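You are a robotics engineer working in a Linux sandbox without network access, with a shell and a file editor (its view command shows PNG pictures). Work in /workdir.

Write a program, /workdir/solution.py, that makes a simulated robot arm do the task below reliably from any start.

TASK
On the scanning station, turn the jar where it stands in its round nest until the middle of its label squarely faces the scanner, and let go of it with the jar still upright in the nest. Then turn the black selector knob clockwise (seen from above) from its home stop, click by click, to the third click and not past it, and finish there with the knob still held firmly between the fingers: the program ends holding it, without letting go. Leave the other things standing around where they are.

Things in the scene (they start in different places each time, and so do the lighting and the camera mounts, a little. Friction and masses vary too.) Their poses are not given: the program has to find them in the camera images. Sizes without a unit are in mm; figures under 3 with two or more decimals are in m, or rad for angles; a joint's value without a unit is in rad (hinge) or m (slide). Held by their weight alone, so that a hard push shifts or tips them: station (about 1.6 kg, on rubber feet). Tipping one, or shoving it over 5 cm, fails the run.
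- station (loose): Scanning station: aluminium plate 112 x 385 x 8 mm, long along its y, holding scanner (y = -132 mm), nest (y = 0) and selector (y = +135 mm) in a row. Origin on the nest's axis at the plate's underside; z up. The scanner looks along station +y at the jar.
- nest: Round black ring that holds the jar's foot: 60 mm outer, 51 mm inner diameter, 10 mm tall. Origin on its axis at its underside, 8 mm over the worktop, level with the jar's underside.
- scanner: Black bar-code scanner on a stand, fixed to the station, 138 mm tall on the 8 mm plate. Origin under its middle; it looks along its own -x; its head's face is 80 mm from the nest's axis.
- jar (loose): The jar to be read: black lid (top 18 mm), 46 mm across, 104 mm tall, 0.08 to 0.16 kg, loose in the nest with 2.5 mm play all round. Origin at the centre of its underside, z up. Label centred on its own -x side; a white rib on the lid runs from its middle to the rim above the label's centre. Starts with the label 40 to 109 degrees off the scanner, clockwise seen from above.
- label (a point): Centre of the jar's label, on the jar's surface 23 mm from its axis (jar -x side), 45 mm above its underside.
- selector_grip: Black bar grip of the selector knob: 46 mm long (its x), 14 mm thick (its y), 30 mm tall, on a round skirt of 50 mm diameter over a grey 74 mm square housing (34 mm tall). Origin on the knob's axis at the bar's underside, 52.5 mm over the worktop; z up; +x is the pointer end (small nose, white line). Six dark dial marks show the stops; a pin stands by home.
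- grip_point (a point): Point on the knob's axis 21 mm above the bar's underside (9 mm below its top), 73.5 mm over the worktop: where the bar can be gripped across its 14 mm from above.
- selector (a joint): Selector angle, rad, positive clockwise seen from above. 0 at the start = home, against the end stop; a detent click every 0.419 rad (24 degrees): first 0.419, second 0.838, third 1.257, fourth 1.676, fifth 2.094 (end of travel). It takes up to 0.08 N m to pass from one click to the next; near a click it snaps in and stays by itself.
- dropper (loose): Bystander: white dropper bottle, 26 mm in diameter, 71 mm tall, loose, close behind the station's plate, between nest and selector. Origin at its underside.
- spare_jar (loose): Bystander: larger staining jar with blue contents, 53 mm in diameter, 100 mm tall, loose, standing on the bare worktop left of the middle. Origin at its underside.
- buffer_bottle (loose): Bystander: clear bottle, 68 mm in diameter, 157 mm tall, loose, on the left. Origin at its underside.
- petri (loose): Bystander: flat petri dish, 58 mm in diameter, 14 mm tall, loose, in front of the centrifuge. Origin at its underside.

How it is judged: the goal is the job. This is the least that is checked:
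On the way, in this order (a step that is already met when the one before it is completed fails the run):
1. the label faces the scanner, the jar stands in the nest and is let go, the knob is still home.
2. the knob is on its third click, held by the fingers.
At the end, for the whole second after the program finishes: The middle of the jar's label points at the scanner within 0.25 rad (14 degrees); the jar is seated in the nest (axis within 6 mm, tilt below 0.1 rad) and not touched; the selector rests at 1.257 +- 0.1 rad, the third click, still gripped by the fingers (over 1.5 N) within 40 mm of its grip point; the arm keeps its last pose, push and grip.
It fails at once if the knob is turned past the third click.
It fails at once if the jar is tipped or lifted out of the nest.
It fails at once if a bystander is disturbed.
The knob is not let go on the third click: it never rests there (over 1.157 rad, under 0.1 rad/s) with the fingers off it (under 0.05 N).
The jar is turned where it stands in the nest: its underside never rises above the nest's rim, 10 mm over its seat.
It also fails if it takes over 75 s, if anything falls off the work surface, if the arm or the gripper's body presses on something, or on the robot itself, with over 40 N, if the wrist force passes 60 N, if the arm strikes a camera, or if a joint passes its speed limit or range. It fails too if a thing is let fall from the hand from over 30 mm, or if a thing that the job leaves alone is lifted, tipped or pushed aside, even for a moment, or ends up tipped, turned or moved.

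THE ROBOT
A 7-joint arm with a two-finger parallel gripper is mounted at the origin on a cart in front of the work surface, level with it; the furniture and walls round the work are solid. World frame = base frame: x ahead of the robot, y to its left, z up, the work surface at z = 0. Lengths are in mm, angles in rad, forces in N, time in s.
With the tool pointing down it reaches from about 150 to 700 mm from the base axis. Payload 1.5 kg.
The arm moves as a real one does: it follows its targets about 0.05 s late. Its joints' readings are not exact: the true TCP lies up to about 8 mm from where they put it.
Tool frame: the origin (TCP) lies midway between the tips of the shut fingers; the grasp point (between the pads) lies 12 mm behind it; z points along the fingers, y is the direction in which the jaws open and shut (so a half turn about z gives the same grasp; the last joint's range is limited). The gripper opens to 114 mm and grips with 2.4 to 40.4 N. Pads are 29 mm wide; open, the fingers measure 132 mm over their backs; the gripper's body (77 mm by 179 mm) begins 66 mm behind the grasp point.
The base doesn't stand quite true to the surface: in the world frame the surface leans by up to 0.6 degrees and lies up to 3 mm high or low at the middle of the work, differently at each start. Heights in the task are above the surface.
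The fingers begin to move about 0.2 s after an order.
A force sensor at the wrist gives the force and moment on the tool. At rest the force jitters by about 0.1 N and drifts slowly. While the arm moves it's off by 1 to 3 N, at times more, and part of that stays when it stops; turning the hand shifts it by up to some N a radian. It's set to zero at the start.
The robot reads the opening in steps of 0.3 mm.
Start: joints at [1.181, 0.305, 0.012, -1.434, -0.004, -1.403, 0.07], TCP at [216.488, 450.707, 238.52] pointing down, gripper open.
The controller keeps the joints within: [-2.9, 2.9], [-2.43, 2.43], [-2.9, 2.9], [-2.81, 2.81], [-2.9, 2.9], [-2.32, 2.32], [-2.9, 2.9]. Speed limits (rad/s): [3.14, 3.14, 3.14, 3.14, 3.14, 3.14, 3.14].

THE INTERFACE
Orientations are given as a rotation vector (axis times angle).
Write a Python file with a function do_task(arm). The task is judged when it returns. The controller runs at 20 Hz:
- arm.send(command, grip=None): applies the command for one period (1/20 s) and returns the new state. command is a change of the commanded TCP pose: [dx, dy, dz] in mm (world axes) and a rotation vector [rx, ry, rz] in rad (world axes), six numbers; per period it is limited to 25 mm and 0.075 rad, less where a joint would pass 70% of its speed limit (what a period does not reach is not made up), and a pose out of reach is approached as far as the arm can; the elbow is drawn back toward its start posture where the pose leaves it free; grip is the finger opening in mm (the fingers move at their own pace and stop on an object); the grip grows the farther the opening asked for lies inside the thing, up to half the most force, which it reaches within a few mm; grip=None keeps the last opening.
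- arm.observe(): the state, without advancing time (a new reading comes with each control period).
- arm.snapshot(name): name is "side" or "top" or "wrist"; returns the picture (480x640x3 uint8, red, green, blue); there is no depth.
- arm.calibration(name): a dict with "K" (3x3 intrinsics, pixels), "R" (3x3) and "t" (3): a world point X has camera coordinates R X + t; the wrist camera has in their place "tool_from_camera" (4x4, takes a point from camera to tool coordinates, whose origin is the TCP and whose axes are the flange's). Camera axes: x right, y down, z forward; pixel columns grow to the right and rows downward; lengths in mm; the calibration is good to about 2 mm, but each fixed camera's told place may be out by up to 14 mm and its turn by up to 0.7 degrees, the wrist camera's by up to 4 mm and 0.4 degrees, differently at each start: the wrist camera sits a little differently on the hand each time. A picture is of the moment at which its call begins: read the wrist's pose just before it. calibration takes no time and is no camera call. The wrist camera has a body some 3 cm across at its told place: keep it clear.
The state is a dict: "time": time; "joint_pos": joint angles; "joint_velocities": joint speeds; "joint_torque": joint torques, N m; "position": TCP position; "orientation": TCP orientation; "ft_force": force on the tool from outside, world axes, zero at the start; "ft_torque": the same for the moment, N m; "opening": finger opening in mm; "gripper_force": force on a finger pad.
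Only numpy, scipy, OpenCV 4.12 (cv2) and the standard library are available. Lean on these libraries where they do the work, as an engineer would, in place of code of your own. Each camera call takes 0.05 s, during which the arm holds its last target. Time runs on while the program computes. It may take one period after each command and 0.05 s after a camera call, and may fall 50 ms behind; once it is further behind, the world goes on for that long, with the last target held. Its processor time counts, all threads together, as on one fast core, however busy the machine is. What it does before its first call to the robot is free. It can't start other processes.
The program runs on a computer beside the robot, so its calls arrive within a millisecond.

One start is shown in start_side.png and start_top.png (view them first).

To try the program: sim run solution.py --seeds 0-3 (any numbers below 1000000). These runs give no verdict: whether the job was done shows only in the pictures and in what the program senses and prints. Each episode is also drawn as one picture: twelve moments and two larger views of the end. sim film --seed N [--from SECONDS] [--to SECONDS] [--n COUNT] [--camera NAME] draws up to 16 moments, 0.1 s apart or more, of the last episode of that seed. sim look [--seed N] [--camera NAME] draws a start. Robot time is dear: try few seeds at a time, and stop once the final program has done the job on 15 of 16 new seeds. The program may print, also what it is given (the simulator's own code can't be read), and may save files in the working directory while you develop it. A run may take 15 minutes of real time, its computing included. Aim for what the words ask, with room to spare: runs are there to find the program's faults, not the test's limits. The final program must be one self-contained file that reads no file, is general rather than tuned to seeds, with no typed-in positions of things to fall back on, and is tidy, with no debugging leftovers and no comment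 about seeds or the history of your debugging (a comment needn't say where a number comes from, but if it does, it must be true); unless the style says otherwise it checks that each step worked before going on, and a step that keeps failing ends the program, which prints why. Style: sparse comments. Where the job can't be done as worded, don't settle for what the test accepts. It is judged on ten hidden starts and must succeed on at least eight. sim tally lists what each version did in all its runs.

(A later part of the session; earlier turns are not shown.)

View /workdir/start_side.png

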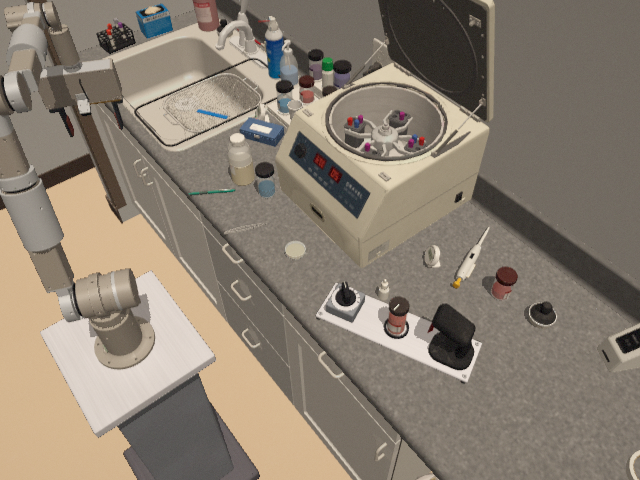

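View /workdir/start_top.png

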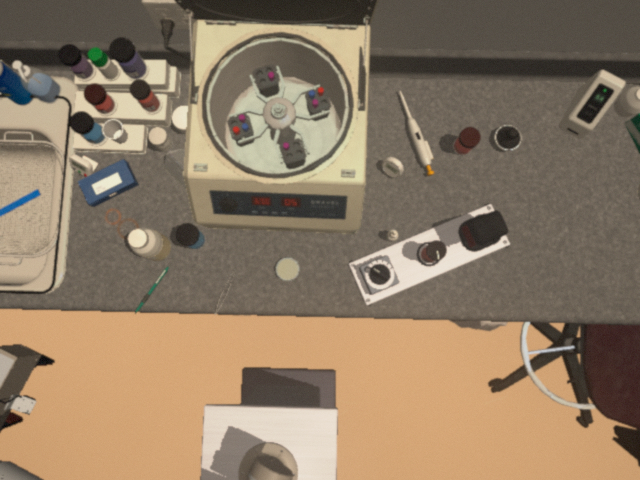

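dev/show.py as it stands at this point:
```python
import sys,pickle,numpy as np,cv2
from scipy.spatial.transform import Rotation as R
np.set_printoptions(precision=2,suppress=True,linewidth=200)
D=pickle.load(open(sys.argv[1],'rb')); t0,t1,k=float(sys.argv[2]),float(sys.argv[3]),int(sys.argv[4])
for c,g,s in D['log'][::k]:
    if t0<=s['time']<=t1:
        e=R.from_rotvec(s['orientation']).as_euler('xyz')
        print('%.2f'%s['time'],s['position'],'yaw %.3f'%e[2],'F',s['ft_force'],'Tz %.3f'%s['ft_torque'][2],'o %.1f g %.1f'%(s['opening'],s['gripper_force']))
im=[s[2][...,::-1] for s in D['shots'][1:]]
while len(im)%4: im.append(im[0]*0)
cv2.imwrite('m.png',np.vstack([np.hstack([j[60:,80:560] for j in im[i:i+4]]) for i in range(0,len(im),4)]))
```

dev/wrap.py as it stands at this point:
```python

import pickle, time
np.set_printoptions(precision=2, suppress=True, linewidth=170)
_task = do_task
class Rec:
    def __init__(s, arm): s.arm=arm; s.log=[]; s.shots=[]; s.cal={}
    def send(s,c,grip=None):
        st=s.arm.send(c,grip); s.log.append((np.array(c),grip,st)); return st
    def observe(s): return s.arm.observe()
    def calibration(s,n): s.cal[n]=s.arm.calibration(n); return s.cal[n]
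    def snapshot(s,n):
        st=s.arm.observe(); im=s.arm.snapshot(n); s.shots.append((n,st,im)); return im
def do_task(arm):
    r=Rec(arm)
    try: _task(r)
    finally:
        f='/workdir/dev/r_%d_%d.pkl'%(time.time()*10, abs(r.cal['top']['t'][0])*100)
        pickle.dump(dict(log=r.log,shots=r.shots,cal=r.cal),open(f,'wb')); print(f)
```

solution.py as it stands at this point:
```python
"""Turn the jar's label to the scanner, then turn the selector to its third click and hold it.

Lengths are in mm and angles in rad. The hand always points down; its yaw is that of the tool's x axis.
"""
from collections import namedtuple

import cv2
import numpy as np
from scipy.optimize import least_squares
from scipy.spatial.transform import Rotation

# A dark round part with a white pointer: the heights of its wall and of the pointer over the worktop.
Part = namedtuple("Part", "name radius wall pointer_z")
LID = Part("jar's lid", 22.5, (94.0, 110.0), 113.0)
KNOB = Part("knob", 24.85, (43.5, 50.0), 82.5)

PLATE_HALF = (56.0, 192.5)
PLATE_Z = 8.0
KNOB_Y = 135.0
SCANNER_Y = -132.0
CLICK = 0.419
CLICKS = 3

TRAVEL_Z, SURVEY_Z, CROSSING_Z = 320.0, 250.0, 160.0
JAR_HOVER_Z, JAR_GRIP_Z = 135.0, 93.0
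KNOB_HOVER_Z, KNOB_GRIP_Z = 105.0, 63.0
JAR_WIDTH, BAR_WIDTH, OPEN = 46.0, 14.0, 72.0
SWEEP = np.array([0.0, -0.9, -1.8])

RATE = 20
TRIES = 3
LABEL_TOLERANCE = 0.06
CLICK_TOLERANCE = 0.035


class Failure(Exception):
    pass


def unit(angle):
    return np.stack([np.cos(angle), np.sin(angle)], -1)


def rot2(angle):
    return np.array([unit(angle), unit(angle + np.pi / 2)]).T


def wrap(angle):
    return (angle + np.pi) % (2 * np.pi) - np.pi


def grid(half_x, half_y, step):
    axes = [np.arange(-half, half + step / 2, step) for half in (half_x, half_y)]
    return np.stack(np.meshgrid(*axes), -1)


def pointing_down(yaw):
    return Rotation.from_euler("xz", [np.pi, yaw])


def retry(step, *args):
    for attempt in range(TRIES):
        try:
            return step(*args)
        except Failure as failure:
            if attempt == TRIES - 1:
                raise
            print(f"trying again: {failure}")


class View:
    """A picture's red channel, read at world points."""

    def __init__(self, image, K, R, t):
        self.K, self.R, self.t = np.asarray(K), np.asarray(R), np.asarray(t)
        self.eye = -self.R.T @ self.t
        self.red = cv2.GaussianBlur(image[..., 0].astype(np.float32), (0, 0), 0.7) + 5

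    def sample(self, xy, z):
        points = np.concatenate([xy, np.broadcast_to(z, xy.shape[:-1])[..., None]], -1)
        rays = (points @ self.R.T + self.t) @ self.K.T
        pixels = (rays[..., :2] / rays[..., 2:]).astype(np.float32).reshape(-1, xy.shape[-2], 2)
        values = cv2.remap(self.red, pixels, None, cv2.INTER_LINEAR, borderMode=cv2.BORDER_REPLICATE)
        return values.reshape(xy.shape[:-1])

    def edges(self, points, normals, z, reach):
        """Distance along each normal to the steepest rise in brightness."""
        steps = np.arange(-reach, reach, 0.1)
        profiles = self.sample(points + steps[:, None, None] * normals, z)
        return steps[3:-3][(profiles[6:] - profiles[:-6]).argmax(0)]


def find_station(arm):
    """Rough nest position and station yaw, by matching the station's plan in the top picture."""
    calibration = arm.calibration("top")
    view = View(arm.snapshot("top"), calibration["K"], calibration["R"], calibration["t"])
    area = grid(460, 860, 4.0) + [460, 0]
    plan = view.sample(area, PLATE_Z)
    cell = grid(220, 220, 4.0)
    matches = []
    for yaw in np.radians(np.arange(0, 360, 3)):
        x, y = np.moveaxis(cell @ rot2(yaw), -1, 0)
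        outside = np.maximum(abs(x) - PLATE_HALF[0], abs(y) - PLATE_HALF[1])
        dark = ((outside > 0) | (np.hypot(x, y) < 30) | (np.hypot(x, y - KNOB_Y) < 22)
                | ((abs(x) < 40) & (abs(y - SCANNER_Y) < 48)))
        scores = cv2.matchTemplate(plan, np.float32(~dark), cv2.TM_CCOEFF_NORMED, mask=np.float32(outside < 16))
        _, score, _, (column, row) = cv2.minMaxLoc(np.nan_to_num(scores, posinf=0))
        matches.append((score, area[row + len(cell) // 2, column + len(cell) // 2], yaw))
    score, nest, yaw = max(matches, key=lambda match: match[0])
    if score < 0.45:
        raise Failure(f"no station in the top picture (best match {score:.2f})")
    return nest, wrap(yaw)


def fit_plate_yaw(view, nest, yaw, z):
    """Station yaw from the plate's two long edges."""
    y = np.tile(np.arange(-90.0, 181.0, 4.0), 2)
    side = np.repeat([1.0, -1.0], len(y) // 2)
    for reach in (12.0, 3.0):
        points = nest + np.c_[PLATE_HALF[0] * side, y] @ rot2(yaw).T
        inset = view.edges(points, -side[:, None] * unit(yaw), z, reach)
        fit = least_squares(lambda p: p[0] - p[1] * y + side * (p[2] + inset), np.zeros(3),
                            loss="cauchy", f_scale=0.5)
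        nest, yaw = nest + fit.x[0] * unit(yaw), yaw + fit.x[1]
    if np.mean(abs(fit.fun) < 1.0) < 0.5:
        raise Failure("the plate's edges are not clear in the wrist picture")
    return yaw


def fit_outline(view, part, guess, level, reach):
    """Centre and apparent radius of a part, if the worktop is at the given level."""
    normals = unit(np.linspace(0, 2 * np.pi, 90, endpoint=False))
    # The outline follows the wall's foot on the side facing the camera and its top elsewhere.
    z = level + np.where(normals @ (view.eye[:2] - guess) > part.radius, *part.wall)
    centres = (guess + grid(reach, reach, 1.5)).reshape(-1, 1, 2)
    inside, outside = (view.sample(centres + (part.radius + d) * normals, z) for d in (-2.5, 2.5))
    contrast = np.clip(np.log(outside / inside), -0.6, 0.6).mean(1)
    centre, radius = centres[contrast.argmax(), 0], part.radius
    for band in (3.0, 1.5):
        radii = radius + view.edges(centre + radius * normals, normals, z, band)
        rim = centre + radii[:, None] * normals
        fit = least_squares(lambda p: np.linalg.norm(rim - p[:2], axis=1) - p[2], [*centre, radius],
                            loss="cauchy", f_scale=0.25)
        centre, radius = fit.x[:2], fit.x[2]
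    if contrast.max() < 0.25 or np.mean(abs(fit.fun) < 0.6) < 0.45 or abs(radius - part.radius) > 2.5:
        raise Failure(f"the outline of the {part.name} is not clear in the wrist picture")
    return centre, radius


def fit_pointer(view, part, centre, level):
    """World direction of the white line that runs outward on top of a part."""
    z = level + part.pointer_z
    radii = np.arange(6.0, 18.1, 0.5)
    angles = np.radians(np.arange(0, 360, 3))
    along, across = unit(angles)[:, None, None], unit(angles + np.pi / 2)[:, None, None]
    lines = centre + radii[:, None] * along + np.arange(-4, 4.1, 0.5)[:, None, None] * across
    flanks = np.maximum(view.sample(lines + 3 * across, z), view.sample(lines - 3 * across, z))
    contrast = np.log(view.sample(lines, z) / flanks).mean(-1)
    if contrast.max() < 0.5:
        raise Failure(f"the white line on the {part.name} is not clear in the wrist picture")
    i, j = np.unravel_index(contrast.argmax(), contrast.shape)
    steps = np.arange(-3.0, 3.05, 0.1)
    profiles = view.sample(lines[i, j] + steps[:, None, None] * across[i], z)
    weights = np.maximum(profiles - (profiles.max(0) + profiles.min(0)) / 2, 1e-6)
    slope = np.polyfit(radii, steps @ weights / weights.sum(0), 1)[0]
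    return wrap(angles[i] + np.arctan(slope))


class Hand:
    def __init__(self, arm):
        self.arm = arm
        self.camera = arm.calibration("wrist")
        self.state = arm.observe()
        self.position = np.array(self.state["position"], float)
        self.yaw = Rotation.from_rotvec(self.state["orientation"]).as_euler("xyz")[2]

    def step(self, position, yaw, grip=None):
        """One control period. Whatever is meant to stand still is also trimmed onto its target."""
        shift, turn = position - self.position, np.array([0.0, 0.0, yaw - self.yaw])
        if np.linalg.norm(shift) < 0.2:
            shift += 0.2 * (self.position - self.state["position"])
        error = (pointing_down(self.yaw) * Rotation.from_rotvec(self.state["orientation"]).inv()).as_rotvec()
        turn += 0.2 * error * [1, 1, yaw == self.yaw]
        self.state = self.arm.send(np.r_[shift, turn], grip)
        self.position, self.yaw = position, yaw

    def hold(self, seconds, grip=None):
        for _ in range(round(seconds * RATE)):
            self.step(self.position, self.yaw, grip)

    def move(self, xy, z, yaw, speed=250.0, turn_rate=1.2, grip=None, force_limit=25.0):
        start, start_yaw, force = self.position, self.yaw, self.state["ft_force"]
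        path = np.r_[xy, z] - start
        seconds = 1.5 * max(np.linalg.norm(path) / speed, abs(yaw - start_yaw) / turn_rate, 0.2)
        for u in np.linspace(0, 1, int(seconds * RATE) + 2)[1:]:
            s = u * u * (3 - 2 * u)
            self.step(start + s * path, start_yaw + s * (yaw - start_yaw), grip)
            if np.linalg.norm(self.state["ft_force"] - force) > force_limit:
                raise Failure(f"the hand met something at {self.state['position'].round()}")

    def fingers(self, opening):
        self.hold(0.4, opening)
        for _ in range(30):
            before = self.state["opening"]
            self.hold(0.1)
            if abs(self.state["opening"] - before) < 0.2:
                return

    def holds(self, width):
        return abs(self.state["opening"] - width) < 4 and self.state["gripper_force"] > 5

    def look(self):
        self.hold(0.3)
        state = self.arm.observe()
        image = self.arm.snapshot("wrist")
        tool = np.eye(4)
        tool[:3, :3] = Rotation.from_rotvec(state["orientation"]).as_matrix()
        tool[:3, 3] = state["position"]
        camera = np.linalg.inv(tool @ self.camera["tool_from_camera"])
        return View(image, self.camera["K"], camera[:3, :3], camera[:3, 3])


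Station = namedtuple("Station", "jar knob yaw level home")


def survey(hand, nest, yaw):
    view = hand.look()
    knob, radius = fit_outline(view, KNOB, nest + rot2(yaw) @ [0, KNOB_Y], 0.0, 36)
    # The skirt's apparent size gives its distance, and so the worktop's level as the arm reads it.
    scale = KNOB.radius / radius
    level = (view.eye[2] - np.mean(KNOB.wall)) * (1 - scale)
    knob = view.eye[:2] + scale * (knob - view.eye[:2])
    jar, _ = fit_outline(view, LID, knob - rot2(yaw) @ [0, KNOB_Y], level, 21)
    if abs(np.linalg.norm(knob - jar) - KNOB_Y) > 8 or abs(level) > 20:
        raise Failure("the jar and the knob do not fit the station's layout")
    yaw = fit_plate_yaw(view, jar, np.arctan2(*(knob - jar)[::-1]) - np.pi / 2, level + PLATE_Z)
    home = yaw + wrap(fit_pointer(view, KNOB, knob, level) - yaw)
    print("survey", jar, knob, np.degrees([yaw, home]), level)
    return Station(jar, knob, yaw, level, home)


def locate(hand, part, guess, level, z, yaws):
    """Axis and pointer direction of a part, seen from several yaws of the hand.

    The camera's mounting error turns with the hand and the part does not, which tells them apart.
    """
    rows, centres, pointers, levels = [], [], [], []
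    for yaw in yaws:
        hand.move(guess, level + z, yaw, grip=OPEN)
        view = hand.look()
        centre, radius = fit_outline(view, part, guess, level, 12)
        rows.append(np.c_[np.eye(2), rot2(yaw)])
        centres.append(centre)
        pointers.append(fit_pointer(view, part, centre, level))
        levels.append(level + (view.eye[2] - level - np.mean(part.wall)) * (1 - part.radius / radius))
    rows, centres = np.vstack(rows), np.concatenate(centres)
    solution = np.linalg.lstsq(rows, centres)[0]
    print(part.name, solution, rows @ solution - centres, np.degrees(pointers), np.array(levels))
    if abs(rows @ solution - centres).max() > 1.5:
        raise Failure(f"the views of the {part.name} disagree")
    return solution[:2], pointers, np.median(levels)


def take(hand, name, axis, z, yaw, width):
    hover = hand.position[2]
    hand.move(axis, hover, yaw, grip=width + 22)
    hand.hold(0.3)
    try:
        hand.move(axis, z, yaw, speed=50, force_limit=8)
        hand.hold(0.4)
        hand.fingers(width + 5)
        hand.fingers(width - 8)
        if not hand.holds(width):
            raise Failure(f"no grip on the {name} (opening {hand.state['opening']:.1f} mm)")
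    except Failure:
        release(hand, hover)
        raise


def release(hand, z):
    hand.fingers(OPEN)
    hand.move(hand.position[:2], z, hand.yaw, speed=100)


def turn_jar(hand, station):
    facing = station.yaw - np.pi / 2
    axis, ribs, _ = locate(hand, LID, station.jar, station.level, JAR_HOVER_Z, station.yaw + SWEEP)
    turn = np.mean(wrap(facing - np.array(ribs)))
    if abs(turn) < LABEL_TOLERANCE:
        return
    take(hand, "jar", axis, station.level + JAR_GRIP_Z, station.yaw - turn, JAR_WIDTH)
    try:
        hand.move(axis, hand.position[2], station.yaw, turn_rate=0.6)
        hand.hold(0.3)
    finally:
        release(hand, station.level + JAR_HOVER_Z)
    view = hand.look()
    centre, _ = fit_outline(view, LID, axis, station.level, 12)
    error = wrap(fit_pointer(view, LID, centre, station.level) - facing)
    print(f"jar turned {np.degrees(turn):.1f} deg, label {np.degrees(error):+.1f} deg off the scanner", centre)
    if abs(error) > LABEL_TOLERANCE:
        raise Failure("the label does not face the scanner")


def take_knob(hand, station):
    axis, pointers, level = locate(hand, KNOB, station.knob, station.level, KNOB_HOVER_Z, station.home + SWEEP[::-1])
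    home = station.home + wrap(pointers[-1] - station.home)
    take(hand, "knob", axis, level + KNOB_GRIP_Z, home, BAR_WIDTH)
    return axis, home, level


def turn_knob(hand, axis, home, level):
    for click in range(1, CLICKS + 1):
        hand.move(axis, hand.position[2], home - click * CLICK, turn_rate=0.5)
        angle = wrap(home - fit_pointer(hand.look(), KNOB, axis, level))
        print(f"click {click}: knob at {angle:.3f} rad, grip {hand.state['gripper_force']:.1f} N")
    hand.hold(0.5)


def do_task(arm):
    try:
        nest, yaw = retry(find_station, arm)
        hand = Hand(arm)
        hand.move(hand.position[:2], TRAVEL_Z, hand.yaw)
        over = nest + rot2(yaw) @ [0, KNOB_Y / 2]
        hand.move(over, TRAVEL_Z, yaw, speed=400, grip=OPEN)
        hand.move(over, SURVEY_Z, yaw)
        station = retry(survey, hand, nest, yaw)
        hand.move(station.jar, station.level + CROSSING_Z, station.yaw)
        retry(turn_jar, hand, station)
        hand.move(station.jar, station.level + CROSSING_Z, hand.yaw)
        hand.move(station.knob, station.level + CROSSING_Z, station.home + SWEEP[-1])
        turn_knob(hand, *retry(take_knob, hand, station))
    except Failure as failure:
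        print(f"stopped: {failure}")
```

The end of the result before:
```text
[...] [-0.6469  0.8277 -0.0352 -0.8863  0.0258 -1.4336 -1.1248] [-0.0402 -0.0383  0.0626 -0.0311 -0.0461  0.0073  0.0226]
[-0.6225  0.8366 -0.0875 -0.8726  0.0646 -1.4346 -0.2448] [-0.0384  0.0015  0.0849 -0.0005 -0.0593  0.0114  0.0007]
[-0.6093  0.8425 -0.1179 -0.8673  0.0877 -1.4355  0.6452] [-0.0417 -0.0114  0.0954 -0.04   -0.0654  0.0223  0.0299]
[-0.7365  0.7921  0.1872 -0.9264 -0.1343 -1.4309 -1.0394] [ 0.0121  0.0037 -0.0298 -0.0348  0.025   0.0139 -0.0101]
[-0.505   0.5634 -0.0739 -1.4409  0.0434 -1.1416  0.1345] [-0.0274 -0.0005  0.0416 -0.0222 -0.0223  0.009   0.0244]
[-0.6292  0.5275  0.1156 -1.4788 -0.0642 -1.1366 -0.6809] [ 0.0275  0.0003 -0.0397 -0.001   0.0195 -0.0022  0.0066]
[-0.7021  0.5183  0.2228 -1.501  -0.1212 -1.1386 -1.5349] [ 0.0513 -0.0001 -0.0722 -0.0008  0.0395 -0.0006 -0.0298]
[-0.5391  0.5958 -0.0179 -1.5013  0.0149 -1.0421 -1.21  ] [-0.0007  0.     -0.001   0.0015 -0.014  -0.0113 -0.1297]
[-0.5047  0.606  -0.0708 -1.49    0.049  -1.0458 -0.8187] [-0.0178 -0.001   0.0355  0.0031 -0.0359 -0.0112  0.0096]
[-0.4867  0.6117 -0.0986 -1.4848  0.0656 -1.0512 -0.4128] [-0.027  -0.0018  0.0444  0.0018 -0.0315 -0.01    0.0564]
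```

```bash
cd /workdir; python3 - <<'E'
s=open('solution.py').read()
head=s[:s.index('class Hand:')]
head=head.replace('''LID = Part("jar's lid", 22.5, (94.0, 110.0), 113.0)
KNOB = Part("knob", 24.85, (43.5, 50.0), 82.5)
''','''LID = Part("jar's lid", 22.4, (94.0, 110.0), 113.0)
KNOB = Part("knob", 24.85, (43.5, 50.0), 82.5)
Station = namedtuple("Station", "jar knob yaw home level")
''').replace('JAR_GRIP_Z = 135.0, 93.0','JAR_GRIP_Z = 135.0, 95.0').replace('JAR_WIDTH, BAR_WIDTH, OPEN = 46.0, 14.0, 72.0','LID_WIDTH, BAR_WIDTH, OPEN = 45.0, 14.0, 68.0')
head=head.replace('''RATE = 20
TRIES = 3
LABEL_TOLERANCE = 0.06
CLICK_TOLERANCE = 0.035
''','''RATE = 20
TRIM_GAIN = 0.05
FORCE_DRIFT = 12.0  # N allowed per radian of the hand's turn, which shifts the sensor's zero
TRIES = 3
LABEL_TOLERANCE = 0.06
CLICK_TOLERANCE = 0.04
''')
head=head.replace('''def retry(step, *args):
    for attempt in range(TRIES):
        try:
            return step(*args)
''','''def retry(step, *args):
    """Run a step; each new try looks from a different yaw, which moves the hand's shadow."""
    for attempt in range(TRIES):
        try:
            return step(*args, skew=-0.15 * attempt)
''')
tail='''class Hand:
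    def __init__(self, arm):
        self.arm = arm
        self.camera = arm.calibration("wrist")
        self.state = arm.observe()
        self.position = np.array(self.state["position"], float)
        self.yaw = Rotation.from_rotvec(self.state["orientation"]).as_euler("xyz")[2]
        self.free = True

    def step(self, position, yaw, grip):
        shift, turn = position - self.position, np.array([0.0, 0.0, yaw - self.yaw])
        # Trim out standing errors, but not in contact, where that would only build up force.
        if self.free and np.linalg.norm(shift) < 0.2:
            error = pointing_down(self.yaw) * Rotation.from_rotvec(self.state["orientation"]).inv()
            shift += TRIM_GAIN * (self.position - self.state["position"])
            turn += TRIM_GAIN * error.as_rotvec() * [1, 1, abs(turn[2]) < 1e-3]
        self.state = self.arm.send(np.r_[shift, turn], grip)
        self.position, self.yaw = position, yaw

    def hold(self, seconds, grip=None):
        for _ in range(round(seconds * RATE)):
            self.step(self.position, self.yaw, grip)

    def move(self, xy, z, yaw, speed=250.0, turn_rate=1.2, grip=None, force_limit=20.0):
        start, start_yaw, force = self.position, self.yaw, np.array(self.state["ft_force"])
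        path, turn = np.r_[xy, z] - start, yaw - start_yaw
        seconds = 1.5 * max(np.linalg.norm(path) / speed, abs(turn) / turn_rate, 0.2)
        for u in np.linspace(0, 1, int(seconds * RATE) + 2)[1:]:
            s = u * u * (3 - 2 * u)
            self.step(start + s * path, start_yaw + s * turn, grip)
            if np.linalg.norm(self.state["ft_force"] - force) > force_limit + FORCE_DRIFT * abs(s * turn):
                raise Failure(f"the hand met something at {np.round(self.state['position'])}")

    def turn(self, yaw, rate):
        self.move(self.position[:2], self.position[2], yaw, turn_rate=rate)
        self.hold(0.4)

    def settle(self):
        self.hold(0.4)
        for _ in range(30):
            if np.linalg.norm((self.position - self.state["position"])[:2]) < 0.5:
                break
            self.hold(1 / RATE)

    def fingers(self, opening):
        self.hold(0.4, opening)
        for _ in range(30):
            before = self.state["opening"]
            self.hold(0.1)
            if abs(self.state["opening"] - before) < 0.2:
                break

    def check_grip(self, name, width):
        opening, force = self.state["opening"], self.state["gripper_force"]
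        if abs(opening - width) > 3 or force < 8:
            raise Failure(f"no firm grip on the {name} (opening {opening:.1f} mm, {force:.1f} N)")

    def take(self, name, axis, z, yaw, width):
        hover = self.position[2]
        self.move(axis, hover, yaw, grip=width + 22)
        self.hold(0.3)
        try:
            self.move(axis, z, yaw, speed=50, force_limit=8)
            self.fingers(width + 6)
            self.settle()
            self.free = False
            self.fingers(width - 8)
            self.check_grip(name, width)
        except Failure:
            self.release(hover)
            raise

    def release(self, z):
        self.fingers(OPEN)
        if self.state["opening"] < OPEN - 3:
            raise Failure("the fingers did not open")
        self.free = True
        self.move(self.position[:2], z, self.yaw, speed=100)

    def look(self):
        self.hold(0.3)
        state = self.arm.observe()
        image = self.arm.snapshot("wrist")
        tool = np.eye(4)
        tool[:3, :3] = Rotation.from_rotvec(state["orientation"]).as_matrix()
        tool[:3, 3] = state["position"]
        camera = np.linalg.inv(tool @ self.camera["tool_from_camera"])
        return View(image, self.camera["K"], camera[:3, :3], camera[:3, 3])


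def true_level(view, part, radius, level):
    """The worktop's level, as the arm reads heights, at which the part has its known size."""
    return level + (view.eye[2] - level - np.mean(part.wall)) * (1 - part.radius / radius)


def survey(hand, nest, yaw, skew):
    hand.move(nest + rot2(yaw) @ [0, KNOB_Y / 2], SURVEY_Z, yaw + skew)
    view = hand.look()
    knob, radius = fit_outline(view, KNOB, nest + rot2(yaw) @ [0, KNOB_Y], 0.0, 36)
    level = true_level(view, KNOB, radius, 0.0)
    knob, _ = fit_outline(view, KNOB, knob, level, 9)
    jar, _ = fit_outline(view, LID, knob - rot2(yaw) @ [0, KNOB_Y], level, 21)
    if abs(np.linalg.norm(knob - jar) - KNOB_Y) > 8 or abs(level) > 20:
        raise Failure("the jar and the knob do not fit the station's layout")
    yaw = fit_plate_yaw(view, jar, wrap(np.arctan2(*(knob - jar)[::-1]) - np.pi / 2), level + PLATE_Z)
    home = yaw + wrap(fit_pointer(view, KNOB, knob, level) - yaw)
    print(f"station: jar at {jar.round()}, knob at {knob.round()}, yaw {np.degrees(yaw):.1f} deg")
    return Station(jar, knob, yaw, home, level)


def locate(hand, part, guess, level, z, yaws):
    """Axis, pointer direction and worktop level of a part, seen from several yaws of the hand.

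    The camera's mounting error turns with the hand and the part does not, which tells them apart.
    """
    rows, centres, pointers, levels = [], [], [], []
    for yaw in yaws:
        hand.move(guess, level + z, yaw, speed=120, grip=OPEN)
        view = hand.look()
        centre, radius = fit_outline(view, part, guess, level, 12)
        rows.append(np.c_[np.eye(2), rot2(yaw)])
        centres.append(centre)
        pointers.append(fit_pointer(view, part, centre, level))
        levels.append(true_level(view, part, radius, level))
    rows, centres = np.vstack(rows), np.concatenate(centres)
    solution = np.linalg.lstsq(rows, centres)[0]
    spread = wrap(np.array(pointers) - pointers[0])
    if abs(rows @ solution - centres).max() > 1.5 or np.ptp(spread) > 0.1:
        raise Failure(f"the views of the {part.name} disagree")
    return solution[:2], pointers[0] + np.median(spread), np.median(levels)


def turn_jar(hand, station, skew):
    facing = station.yaw - np.pi / 2
    axis, rib, level = locate(hand, LID, station.jar, station.level, JAR_HOVER_Z, station.yaw + skew + SWEEP)
    turn = wrap(facing - rib)
    if abs(turn) < LABEL_TOLERANCE:
        return
    hand.take("jar", axis, level + JAR_GRIP_Z, station.yaw - turn, LID_WIDTH)
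    try:
        hand.turn(station.yaw, 0.6)
    finally:
        hand.release(level + JAR_HOVER_Z)
    view = hand.look()
    centre, _ = fit_outline(view, LID, axis, level, 12)
    error = wrap(fit_pointer(view, LID, centre, level) - facing)
    print(f"jar: turned {np.degrees(turn):.1f} deg, label {np.degrees(error):+.1f} deg off the scanner")
    if np.linalg.norm(centre - station.jar) > 6:
        raise Failure("the jar's lid is not over the nest")
    if abs(error) > LABEL_TOLERANCE:
        raise Failure("the label does not face the scanner")


def take_knob(hand, station, skew):
    yaws = station.home + skew + SWEEP[::-1]
    axis, pointer, level = locate(hand, KNOB, station.knob, station.level, KNOB_HOVER_Z, yaws)
    home = station.home + wrap(pointer - station.home)
    hand.take("knob", axis, level + KNOB_GRIP_Z, home, BAR_WIDTH)
    return axis, home, level


def turn_to_click(hand, click, axis, home, level):
    goal, extra = click * CLICK, 0.0
    for _ in range(TRIES):
        # The knob's drag grows with speed: turned fast, it prises the fingers apart.
        hand.turn(home - goal - extra, 0.22)
        view = hand.look()
        hand.check_grip("knob", BAR_WIDTH)
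        angle = wrap(home - fit_pointer(view, KNOB, axis, level))
        if abs(goal - angle) < CLICK_TOLERANCE:
            print(f"click {click}: knob at {angle:.3f} rad, held with {hand.state['gripper_force']:.1f} N")
            return
        extra += np.clip(goal - angle, -0.025, 0.025)
    raise Failure(f"the knob stands at {angle:.3f} rad, not on click {click}")


def do_task(arm):
    try:
        nest, yaw = find_station(arm)
        hand = Hand(arm)
        hand.move(hand.position[:2], TRAVEL_Z, hand.yaw, speed=150)
        hand.move(nest + rot2(yaw) @ [0, KNOB_Y / 2], TRAVEL_Z, yaw, speed=400, grip=OPEN)
        station = retry(survey, hand, nest, yaw)
        crossing = station.level + CROSSING_Z
        hand.move(station.jar, crossing, station.yaw)
        retry(turn_jar, hand, station)
        hand.move(station.jar, crossing, hand.yaw)
        hand.move(station.knob, crossing, station.home + SWEEP[-1])
        knob = retry(take_knob, hand, station)
        for click in range(1, CLICKS + 1):
            turn_to_click(hand, click, *knob)
        print("done: the knob is held on its third click")
    except Failure as failure:
        print(f"stopped: {failure}")
'''
open('solution.py','w').write(head+tail)
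E
sed -i 's/    try: _task(r)/    try:\n        _task(r)\n        for _ in range(20): r.send(np.zeros(6))\n        r.snapshot("wrist"); r.snapshot("top")/' dev/wrap.py
cat > dev/ana.py <<'E'
import sys,pickle,numpy as np,cv2,io,contextlib
sys.path.insert(0,'.')
import solution as S
from scipy.spatial.transform import Rotation as R
np.set_printoptions(precision=2,suppress=True,linewidth=200)
rows=[]
for f in sys.argv[1:]:
    D=pickle.load(open(f,'rb')); L=[l[2] for l in D['log']]
    t=np.array([s['time'] for s in L]); F=np.array([s['ft_force'] for s in L]); P=np.array([s['position'] for s in L]); T=np.array([s['ft_torque'] for s in L])
    g=np.array([s['gripper_force'] for s in L]); o=np.array([s['opening'] for s in L]); E=R.from_rotvec([s['orientation'] for s in L]); yaw=E.as_euler('xyz')[:,2]
    A=np.c_[np.cos(yaw),np.sin(yaw),np.ones(len(t))]; free=(g<0.01)&(t>6)
    Fc=F-A@np.linalg.lstsq(A[free],F[free])[0]; Tc=T-A@np.linalg.lstsq(A[free],T[free])[0]
    print(f,'free max',abs(Fc[free]).max(0))
    for n,m in (('jar',(g>1)&(o>30)),('knob',(g>1)&(o<30))):
        if m.any(): print('  ',n,'Fxy %.1f Fz %.1f..%.1f Tz %.2f'%(np.linalg.norm(Fc[m,:2],axis=1).max(),Fc[m,2].min(),Fc[m,2].max(),abs(Tc[m,2]).max()),'range',np.ptp(P[m],axis=0),'open %.1f..%.1f'%(o[m].min(),o[m].max()),'endF',Fc[m][-1],'endTz %.3f'%Tc[m][-1,2],'yaw travel %.3f'%np.ptp(yaw[m]))
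    a,b=D['shots'][0][2],D['shots'][-1][2]; c=D['cal']['top']
    class Arm:
        def calibration(s,n): return c
        def snapshot(s,n): return a
    nest,y=S.find_station(Arm()); q=c['K']@(c['R']@np.r_[nest,8]+c['t']); u,v=np.int32(q[:2]/q[2])
    cr=lambda im:cv2.resize(im[v-90:v+70,u-100:u+100],None,fx=2.5,fy=2.5,interpolation=cv2.INTER_CUBIC)
    w=[s[2] for s in D['shots'] if s[0]=='wrist']
    rows.append(np.hstack([cr(b),cr(cv2.absdiff(a,b))*2,w[4][80:,120:520],w[-1][80:,120:520]])[...,::-1])
cv2.imwrite('m.png',np.vstack(rows))
E
mkdir -p dev/old; mv dev/r_*.pkl dev/old; cat solution.py dev/wrap.py > dev/run.py; sim run dev/run.py --seeds 1-3; python3 dev/ana.py dev/r_*.pkl
```

View /workdir/m.png

```text
seed 1: ran (41.9 s, 0.9 s of it while the program computed)
  peaks (forces smoothed over 0.04 s; joint_speed as a share of its limit): {'wrist_N': 5.45, 'joint_speed': 0.37}
  printed:
    station: jar at [ 497. -375.], knob at [ 402. -277.], yaw 44.2 deg
    jar: turned 80.7 deg, label +0.2 deg off the scanner
    click 1: knob at 0.430 rad, held with 20.1 N
    click 2: knob at 0.839 rad, held with 20.2 N
    click 3: knob at 1.265 rad, held with 20.2 N
    done: the knob is held on its third click
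    /workdir/dev/r_17992149946_9073.pkl
seed 2: ran (42.87 s, 0.87 s of it while the program computed)
  peaks (forces smoothed over 0.04 s; joint_speed as a share of its limit): {'wrist_N': 10.76, 'joint_speed': 0.39}
  printed:
    station: jar at [ 479. -429.], knob at [ 423. -305.], yaw 24.3 deg
    jar: turned 104.8 deg, label +0.5 deg off the scanner
    click 1: knob at 0.424 rad, held with 20.1 N
    click 2: knob at 0.819 rad, held with 20.1 N
    click 3: knob at 1.258 rad, held with 20.1 N
    done: the knob is held on its third click
    /workdir/dev/r_17992149973_8674.pkl
seed 3: ran (42.66 s, 1.06 s of it while the program computed)
  peaks (forces smoothed over 0.04 s; joint_speed as a share of its limit): {'wrist_N': 10.08, 'joint_speed': 0.38}
  printed:
    station: jar at [ 468. -432.], knob at [ 389. -320.], yaw 35.5 deg
    jar: turned 97.7 deg, label +1.4 deg off the scanner
    click 1: knob at 0.420 rad, held with 20.2 N
    click 2: knob at 0.847 rad, held with 20.2 N
    click 3: knob at 1.266 rad, held with 20.2 N
    done: the knob is held on its third click
    /workdir/dev/r_17992149947_10595.pkl
seed 1 drawn, picture: /workdir/pics/film_6_1.png
seed 2 drawn, picture: /workdir/pics/film_6_2.png
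seed 3 drawn, picture: /workdir/pics/film_6_3.png
3 run
dev/r_17992149946_9073.pkl free max [1.04 1.04 1.47]
   jar Fxy 0.7 Fz -2.0..1.6 Tz 0.01 range [2.6  1.29 1.62] open 44.2..44.2 endF [ 0.09  0.17 -1.39] endTz 0.004 yaw travel 1.410
   knob Fxy 4.5 Fz -5.1..5.4 Tz 0.58 range [0.19 0.24 0.22] open 13.9..13.9 endF [-0.24 -2.19  3.06] endTz 0.001 yaw travel 1.259
dev/r_17992149947_10595.pkl free max [0.89 1.29 1.54]
   jar Fxy 0.8 Fz -1.6..0.9 Tz 0.01 range [1.59 1.04 2.17] open 44.2..44.2 endF [ 0.15 -0.05 -1.48] endTz -0.007 yaw travel 1.706
   knob Fxy 5.2 Fz -1.9..9.9 Tz 0.63 range [0.29 0.22 0.3 ] open 13.9..13.9 endF [-4.72  1.5   7.53] endTz 0.006 yaw travel 1.259
dev/r_17992149973_8674.pkl free max [1.02 1.99 1.45]
   jar Fxy 0.9 Fz -1.3..1.7 Tz 0.01 range [3.69 2.4  1.88] open 44.2..44.5 endF [ 0.25  0.09 -1.03] endTz 0.001 yaw travel 1.830
   knob Fxy 2.1 Fz -1.5..10.8 Tz 0.62 range [0.21 0.3  0.26] open 13.9..14.3 endF [-1.45  0.28  8.64] endTz 0.016 yaw travel 1.265
```

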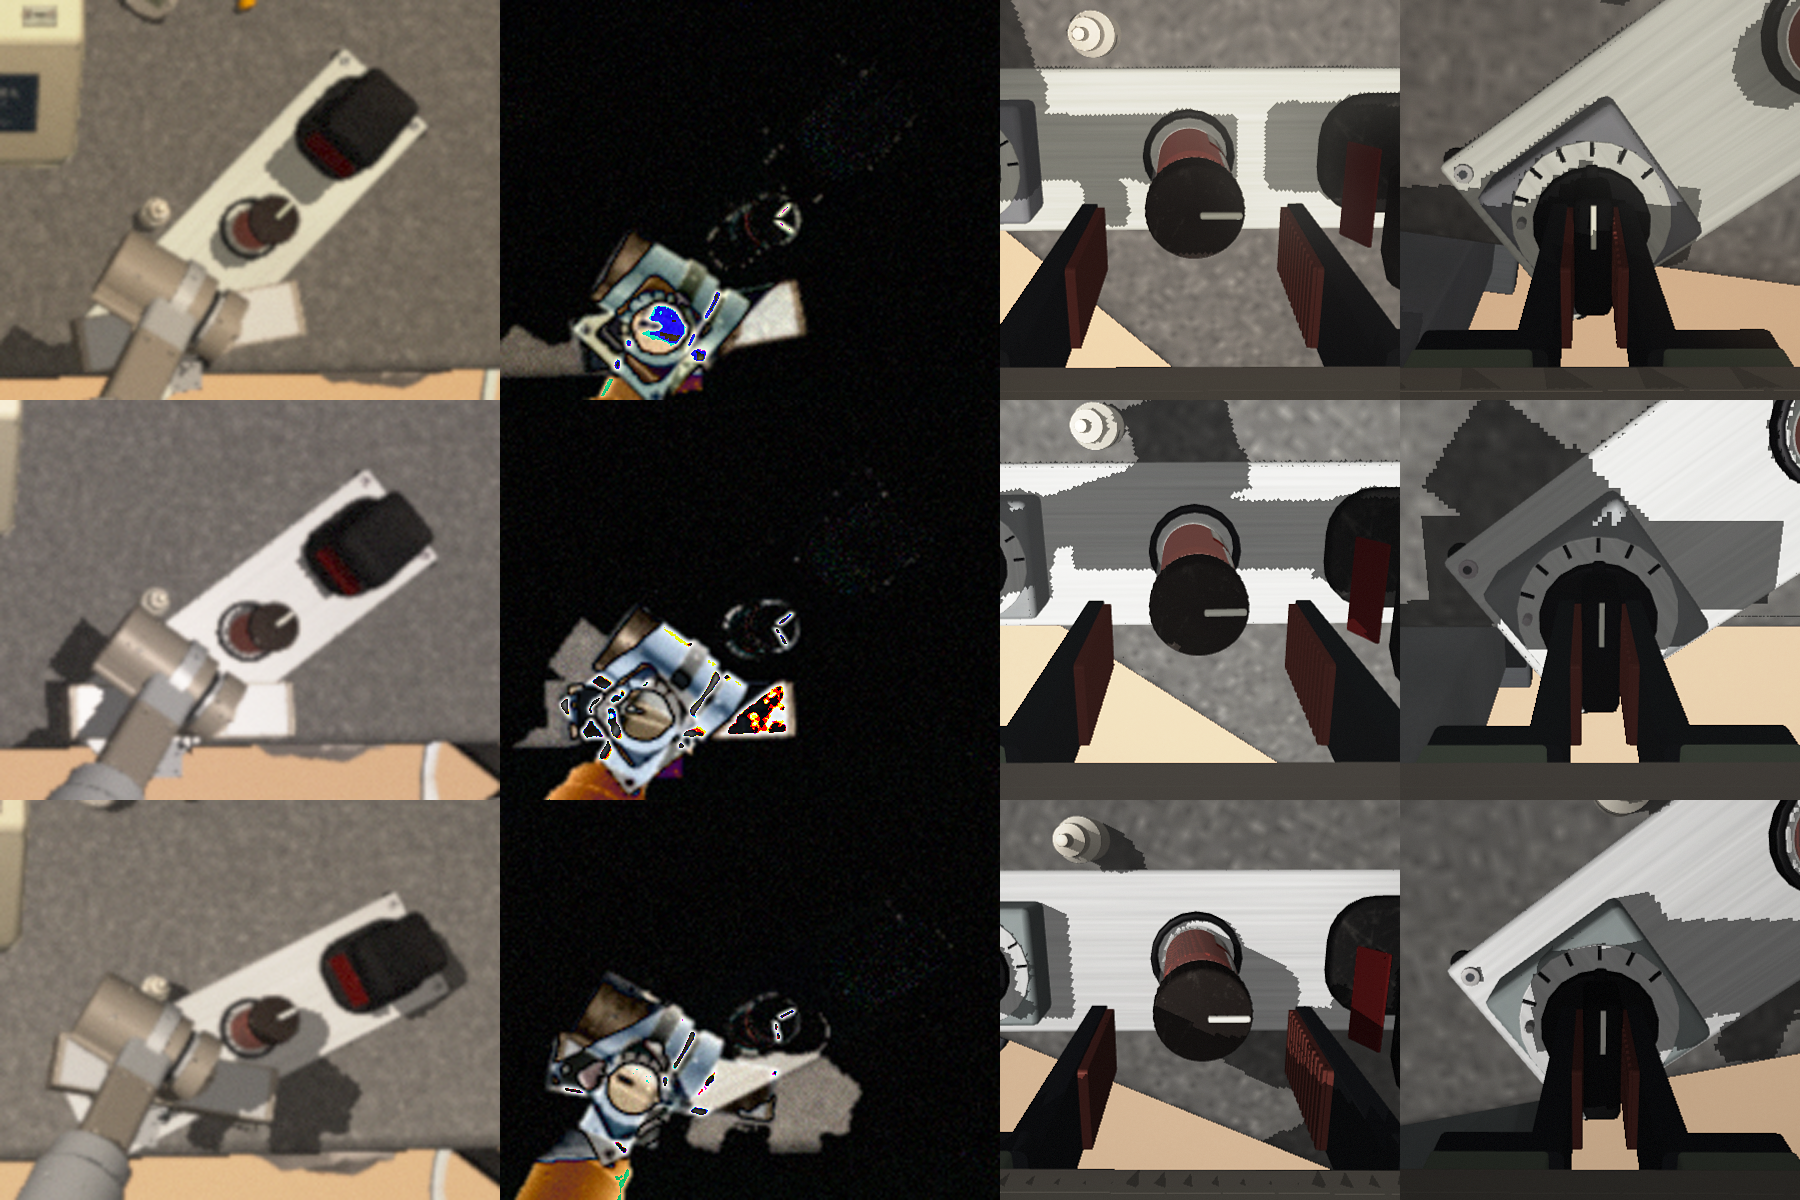

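```bash
cd /workdir; python3 dev/show.py dev/r_17992149973_8674.pkl 11 22 3; python3 dev/show.py dev/r_17992149973_8674.pkl 29 44 6
```

```text
11.07 [ 482.43 -425.65  123.03] yaw -1.407 F [-3.99  0.26  0.29] Tz -0.007 o 67.0 g 0.0
11.22 [ 482.42 -425.57  119.3 ] yaw -1.407 F [-3.92  0.76  0.44] Tz -0.018 o 67.0 g 0.0
11.37 [ 482.6  -425.64  114.56] yaw -1.406 F [-3.94  0.18 -0.02] Tz -0.012 o 67.0 g 0.0
11.52 [ 482.85 -425.87  109.23] yaw -1.406 F [-3.58  0.46 -0.04] Tz -0.015 o 67.0 g 0.0
11.67 [ 482.71 -425.67  100.73] yaw -1.406 F [-3.67  0.41 -0.29] Tz -0.004 o 67.0 g 0.0
11.82 [ 482.53 -425.5    92.98] yaw -1.406 F [-3.67  0.29  0.3 ] Tz -0.011 o 67.0 g 0.0
11.97 [ 482.41 -425.46   87.81] yaw -1.406 F [-3.73  0.7   0.25] Tz -0.023 o 67.0 g 0.0
12.12 [ 482.38 -425.49   85.89] yaw -1.406 F [-3.61  0.51 -0.21] Tz -0.016 o 67.0 g 0.0
12.27 [ 482.29 -425.41   84.98] yaw -1.406 F [-3.52  0.29  0.12] Tz -0.010 o 67.0 g 0.0
12.42 [ 482.15 -425.26   84.09] yaw -1.406 F [-3.64  0.45  0.12] Tz -0.009 o 54.7 g 0.0
12.57 [ 482.   -425.13   83.4 ] yaw -1.406 F [-3.56  0.32 -0.34] Tz -0.008 o 51.0 g 0.0
12.72 [ 482.25 -425.33   84.94] yaw -1.406 F [-3.7   0.36  0.29] Tz -0.013 o 51.0 g 0.0
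12.87 [ 482.43 -425.48   86.28] yaw -1.406 F [-4.06  0.71  0.4 ] Tz -0.021 o 51.0 g 0.0
13.02 [ 482.49 -425.5    86.76] yaw -1.406 F [-3.87  0.31 -0.02] Tz -0.008 o 51.0 g 0.0
13.17 [ 482.48 -425.5    86.83] yaw -1.406 F [-3.85  0.43  0.16] Tz -0.011 o 51.0 g 0.0
13.32 [ 482.5  -425.51   86.89] yaw -1.406 F [-3.81  0.47 -0.03] Tz -0.009 o 48.6 g 0.0
13.47 [ 482.51 -425.5    86.92] yaw -1.406 F [-4.07  0.44 -0.05] Tz -0.012 o 44.2 g 20.2
13.62 [ 482.52 -425.51   86.9 ] yaw -1.405 F [-3.86  0.43  0.15] Tz -0.016 o 44.2 g 20.2
13.77 [ 482.52 -425.53   86.89] yaw -1.400 F [-3.64  0.52 -0.41] Tz -0.013 o 44.2 g 20.2
13.92 [ 482.57 -425.57   86.88] yaw -1.382 F [-3.43  0.48 -0.17] Tz -0.012 o 44.2 g 20.2
14.07 [ 482.66 -425.59   86.87] yaw -1.354 F [-3.48  0.31 -0.12] Tz -0.013 o 44.2 g 20.2
14.22 [ 482.75 -425.67   86.88] yaw -1.318 F [-3.8   0.46 -0.43] Tz -0.020 o 44.2 g 20.2
14.37 [ 482.84 -425.73   86.86] yaw -1.272 F [-3.43  0.07 -0.29] Tz -0.014 o 44.2 g 20.2
14.52 [ 482.91 -425.8    86.85] yaw -1.219 F [-3.71  0.12 -0.57] Tz -0.016 o 44.2 g 20.2
14.67 [ 482.98 -425.82   86.84] yaw -1.159 F [-3.29  0.48  0.13] Tz -0.022 o 44.2 g 20.2
14.82 [ 483.04 -425.86   86.85] yaw -1.092 F [-3.86 -0.3  -0.36] Tz -0.014 o 44.2 g 20.2
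14.97 [ 483.11 -425.9    86.87] yaw -1.020 F [-3.89 -0.28  0.12] Tz -0.022 o 44.2 g 20.2
15.12 [ 483.19 -425.95   86.86] yaw -0.944 F [-3.91 -0.33 -0.03] Tz -0.020 o 44.2 g 20.2
15.27 [ 483.32 -426.07   86.85] yaw -0.863 F [-3.66 -0.61 -0.44] Tz -0.026 o 44.2 g 20.2
15.42 [ 483.52 -426.2    86.87] yaw -0.779 F [-2.9  -0.68 -0.03] Tz -0.024 o 44.2 g 20.2
15.57 [ 483.74 -426.32   86.86] yaw -0.692 F [-3.27 -0.32  0.16] Tz -0.030 o 44.2 g 20.2
15.72 [ 484.   -426.51   86.89] yaw -0.604 F [-2.61 -0.91 -0.24] Tz -0.034 o 44.2 g 20.2
15.87 [ 484.05 -426.5    86.89] yaw -0.515 F [-2.82 -0.57  0.13] Tz -0.028 o 44.2 g 20.2
16.02 [ 484.04 -426.5    86.92] yaw -0.426 F [-2.45 -1.58  0.2 ] Tz -0.032 o 44.2 g 20.2
16.17 [ 484.04 -426.51   86.9 ] yaw -0.337 F [-2.53 -1.15 -0.31] Tz -0.029 o 44.2 g 20.2
16.32 [ 484.05 -426.5    86.93] yaw -0.249 F [-2.27 -1.04  0.04] Tz -0.031 o 44.2 g 20.2
16.47 [ 484.06 -426.48   86.94] yaw -0.164 F [-1.98 -1.82 -0.18] Tz -0.027 o 44.2 g 20.2
16.62 [ 484.1  -426.47   86.95] yaw -0.081 F [-2.27 -1.   -0.47] Tz -0.026 o 44.2 g 20.2
16.77 [ 484.09 -426.46   86.99] yaw -0.002 F [-2.01 -1.48  0.05] Tz -0.035 o 44.2 g 20.2
16.92 [ 484.1  -426.45   86.98] yaw 0.073 F [-1.34 -1.68  0.62] Tz -0.023 o 44.2 g 20.2
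17.07 [ 484.13 -426.43   87.01] yaw 0.142 F [-1.25 -0.66 -0.23] Tz -0.025 o 44.2 g 20.2
17.22 [ 484.14 -426.41   87.  ] yaw 0.206 F [-1.41 -0.9  -0.05] Tz -0.023 o 44.2 g 20.2
17.37 [ 484.14 -426.38   87.02] yaw 0.263 F [-1.14 -0.57  0.05] Tz -0.032 o 44.2 g 20.2
17.52 [ 484.13 -426.38   87.03] yaw 0.313 F [-0.96 -1.1   0.15] Tz -0.024 o 44.2 g 20.2
17.67 [ 483.52 -426.12   87.02] yaw 0.355 F [-1.15 -1.13 -0.06] Tz -0.026 o 44.2 g 20.2
17.82 [ 482.37 -426.12   86.96] yaw 0.386 F [-0.56 -1.26  0.78] Tz -0.025 o 44.2 g 20.2
17.97 [ 481.88 -425.67   86.95] yaw 0.410 F [-0.47 -1.43  1.71] Tz -0.021 o 44.2 g 20.2
18.12 [ 481.63 -424.97   87.01] yaw 0.422 F [-0.59 -1.02  0.11] Tz -0.019 o 44.2 g 20.2
18.27 [ 481.08 -424.51   87.51] yaw 0.425 F [-0.99 -0.85 -0.76] Tz -0.016 o 44.2 g 20.2
18.42 [ 481.24 -424.68   88.41] yaw 0.425 F [-1.15 -1.34 -1.22] Tz -0.013 o 44.2 g 20.2
18.57 [ 482.   -425.1    88.32] yaw 0.425 F [-0.97 -0.81 -1.19] Tz -0.024 o 44.2 g 20.2
18.72 [ 482.2  -425.22   87.5 ] yaw 0.424 F [-0.94 -1.04 -1.07] Tz -0.017 o 44.2 g 20.2
18.87 [ 482.53 -425.65   87.51] yaw 0.424 F [-0.76 -0.94  0.2 ] Tz -0.023 o 51.3 g 0.0
19.02 [ 482.58 -425.63   87.34] yaw 0.424 F [-1.05 -0.84 -0.18] Tz -0.021 o 66.0 g 0.0
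19.17 [ 482.54 -425.54   87.07] yaw 0.424 F [-1.19 -0.96  0.14] Tz -0.018 o 68.0 g 0.0
19.32 [ 482.55 -425.5    87.03] yaw 0.424 F [-0.98 -0.77 -0.05] Tz -0.019 o 68.0 g 0.0
19.47 [ 482.31 -425.2    90.22] yaw 0.424 F [-0.72 -0.93 -0.07] Tz -0.022 o 68.0 g 0.0
19.62 [ 482.12 -425.11  101.48] yaw 0.424 F [-1.38 -1.51 -0.4 ] Tz -0.017 o 68.0 g 0.0
19.77 [ 482.58 -425.6   117.06] yaw 0.424 F [-0.8  -0.98  0.45] Tz -0.013 o 68.0 g 0.0
19.92 [ 482.77 -425.75  126.33] yaw 0.424 F [-1.23 -0.87  0.16] Tz -0.022 o 68.0 g 0.0
20.07 [ 482.55 -425.48  127.05] yaw 0.424 F [-0.85 -1.    0.05] Tz -0.021 o 68.0 g 0.0
20.22 [ 482.23 -425.3   127.05] yaw 0.424 F [-1.23 -1.   -0.08] Tz -0.020 o 68.0 g 0.0
20.42 [ 481.72 -425.66  130.8 ] yaw 0.425 F [-1.28 -1.3  -0.59] Tz -0.022 o 68.0 g 0.0
20.57 [ 480.97 -427.9   145.33] yaw 0.426 F [-1.07 -1.14 -0.24] Tz -0.020 o 68.0 g 0.0
20.72 [ 479.65 -429.28  150.41] yaw 0.421 F [-0.84 -0.78 -0.55] Tz -0.019 o 68.0 g 0.0
20.87 [ 476.97 -427.75  151.05] yaw 0.363 F [-0.89 -2.35 -0.05] Tz -0.016 o 68.0 g 0.0
21.02 [ 470.25 -415.92  151.06] yaw 0.255 F [-0.49 -0.38  0.42] Tz -0.026 o 68.0 g 0.0
21.17 [ 463.83 -400.4   151.23] yaw 0.112 F [-1.84 -1.17  0.39] Tz -0.023 o 68.0 g 0.0
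21.32 [ 456.17 -382.32  151.41] yaw -0.053 F [-2.37 -0.49  0.57] Tz -0.026 o 68.0 g 0.0
21.47 [ 448.7  -362.56  151.56] yaw -0.229 F [-2.92 -1.61 -0.01] Tz -0.029 o 68.0 g 0.0
21.62 [ 441.37 -343.79  151.66] yaw -0.402 F [-3.29 -0.82 -0.4 ] Tz -0.018 o 68.0 g 0.0
21.77 [ 434.28 -327.87  151.8 ] yaw -0.553 F [-3.08 -1.28  0.33] Tz -0.026 o 68.0 g 0.0
21.92 [ 428.82 -315.46  151.9 ] yaw -0.669 F [-2.66 -1.02  0.56] Tz -0.024 o 68.0 g 0.0
29.27 [ 425.61 -303.64   54.19] yaw 1.052 F [-0.05 -0.51  0.25] Tz 0.001 o 17.7 g 0.0
29.57 [ 425.7  -303.68   54.22] yaw 1.052 F [ 0.24 -0.48  0.06] Tz 0.011 o 13.9 g 20.1
29.87 [ 425.66 -303.71   54.23] yaw 1.043 F [-0.03 -0.86  0.  ] Tz 0.144 o 13.9 g 20.2
30.17 [ 425.66 -303.75   54.24] yaw 1.010 F [-0.1  -0.56  0.28] Tz 0.345 o 13.9 g 20.2
30.47 [ 425.65 -303.75   54.23] yaw 0.959 F [-0.09 -1.04  0.07] Tz 0.469 o 13.9 g 20.3
30.77 [ 425.63 -303.78   54.27] yaw 0.898 F [ 0.3  -0.77  0.17] Tz 0.546 o 13.9 g 20.4
31.07 [ 425.63 -303.82   54.28] yaw 0.830 F [ 0.26 -0.64 -0.12] Tz 0.532 o 13.9 g 20.3
31.37 [ 425.63 -303.84   54.31] yaw 0.764 F [ 0.26 -0.88  0.36] Tz 0.435 o 13.9 g 20.2
31.67 [ 425.63 -303.84   54.29] yaw 0.706 F [ 0.18 -1.5   0.66] Tz 0.336 o 13.9 g 20.2
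31.97 [ 425.63 -303.84   54.31] yaw 0.662 F [-0.54 -1.37  0.35] Tz 0.246 o 13.9 g 20.2
32.27 [ 425.64 -303.82   54.32] yaw 0.634 F [-0.06 -1.81  0.57] Tz 0.142 o 13.9 g 20.1
32.57 [ 425.62 -303.8    54.29] yaw 0.627 F [-0.46 -1.73  1.28] Tz -0.016 o 13.9 g 20.1
32.87 [ 425.65 -303.82   54.24] yaw 0.628 F [-1.29 -1.14  3.96] Tz -0.021 o 13.9 g 20.1
33.22 [ 425.67 -303.82   54.21] yaw 0.629 F [-2.11 -0.43  6.28] Tz -0.021 o 13.9 g 20.1
33.52 [ 425.66 -303.82   54.18] yaw 0.627 F [-2.15 -0.49  6.62] Tz 0.072 o 13.9 g 20.1
33.82 [ 425.64 -303.85   54.23] yaw 0.603 F [-1.86 -0.45  4.89] Tz 0.247 o 13.9 g 20.2
34.12 [ 425.65 -303.89   54.31] yaw 0.548 F [-1.16 -0.94  1.32] Tz 0.518 o 13.9 g 20.3
34.42 [ 425.63 -303.89   54.32] yaw 0.480 F [-0.79 -1.57  0.39] Tz 0.574 o 14.3 g 20.4
34.72 [ 425.62 -303.9    54.31] yaw 0.411 F [-0.66 -2.36  0.89] Tz 0.529 o 13.9 g 20.3
35.02 [ 425.59 -303.9    54.31] yaw 0.344 F [-1.1  -2.17  1.21] Tz 0.415 o 13.9 g 20.2
35.32 [ 425.57 -303.93   54.33] yaw 0.287 F [-0.45 -2.32  1.77] Tz 0.318 o 13.9 g 20.2
35.62 [ 425.59 -303.9    54.34] yaw 0.243 F [-0.63 -2.4   1.62] Tz 0.242 o 13.9 g 20.1
35.92 [ 425.59 -303.89   54.31] yaw 0.215 F [-0.61 -2.19  1.88] Tz 0.148 o 13.9 g 20.1
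36.22 [ 425.59 -303.88   54.24] yaw 0.209 F [-0.86 -1.89  5.51] Tz -0.022 o 13.9 g 20.1
36.52 [ 425.58 -303.88   54.16] yaw 0.209 F [-1.9  -1.22  9.33] Tz -0.021 o 13.9 g 20.1
36.87 [ 425.61 -303.9    54.19] yaw 0.209 F [-2.33 -0.83  8.59] Tz -0.013 o 13.9 g 20.1
37.17 [ 425.62 -303.91   54.18] yaw 0.201 F [-2.68 -0.55  8.45] Tz 0.116 o 13.9 g 20.1
37.47 [ 425.61 -303.92   54.19] yaw 0.174 F [-2.99 -0.87  8.  ] Tz 0.276 o 13.9 g 20.1
37.77 [ 425.58 -303.91   54.22] yaw 0.130 F [-2.17 -1.66  5.72] Tz 0.419 o 13.9 g 20.2
38.07 [ 425.61 -303.91   54.32] yaw 0.066 F [-2.14 -2.75  2.03] Tz 0.583 o 13.9 g 20.3
38.37 [ 425.59 -303.92   54.37] yaw -0.007 F [-1.79 -2.85 -0.98] Tz 0.553 o 13.9 g 20.2
38.67 [ 425.52 -303.94   54.34] yaw -0.075 F [-1.32 -2.79  0.92] Tz 0.424 o 13.9 g 20.1
38.97 [ 425.54 -303.95   54.3 ] yaw -0.133 F [-1.56 -2.64  2.98] Tz 0.295 o 13.9 g 20.1
39.27 [ 425.53 -303.93   54.3 ] yaw -0.176 F [-1.85 -2.69  2.99] Tz 0.235 o 13.9 g 20.1
39.57 [ 425.57 -303.93   54.29] yaw -0.205 F [-1.87 -2.65  3.24] Tz 0.115 o 13.9 g 20.1
39.87 [ 425.6  -303.9    54.21] yaw -0.211 F [-2.09 -2.41  7.22] Tz -0.008 o 13.9 g 20.2
40.17 [ 425.58 -303.89   54.12] yaw -0.211 F [-2.24 -1.96 10.85] Tz -0.021 o 13.9 g 20.1
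40.52 [ 425.63 -303.88   54.15] yaw -0.211 F [-2.79 -1.67  9.74] Tz -0.021 o 13.9 g 20.1
40.82 [ 425.65 -303.89   54.17] yaw -0.211 F [-3.92 -1.13  8.97] Tz -0.019 o 13.9 g 20.1
41.12 [ 425.64 -303.89   54.16] yaw -0.212 F [-3.73 -0.99  8.77] Tz -0.014 o 13.9 g 20.1
41.42 [ 425.64 -303.91   54.17] yaw -0.212 F [-3.64 -1.13  8.82] Tz -0.019 o 13.9 g 20.1
```

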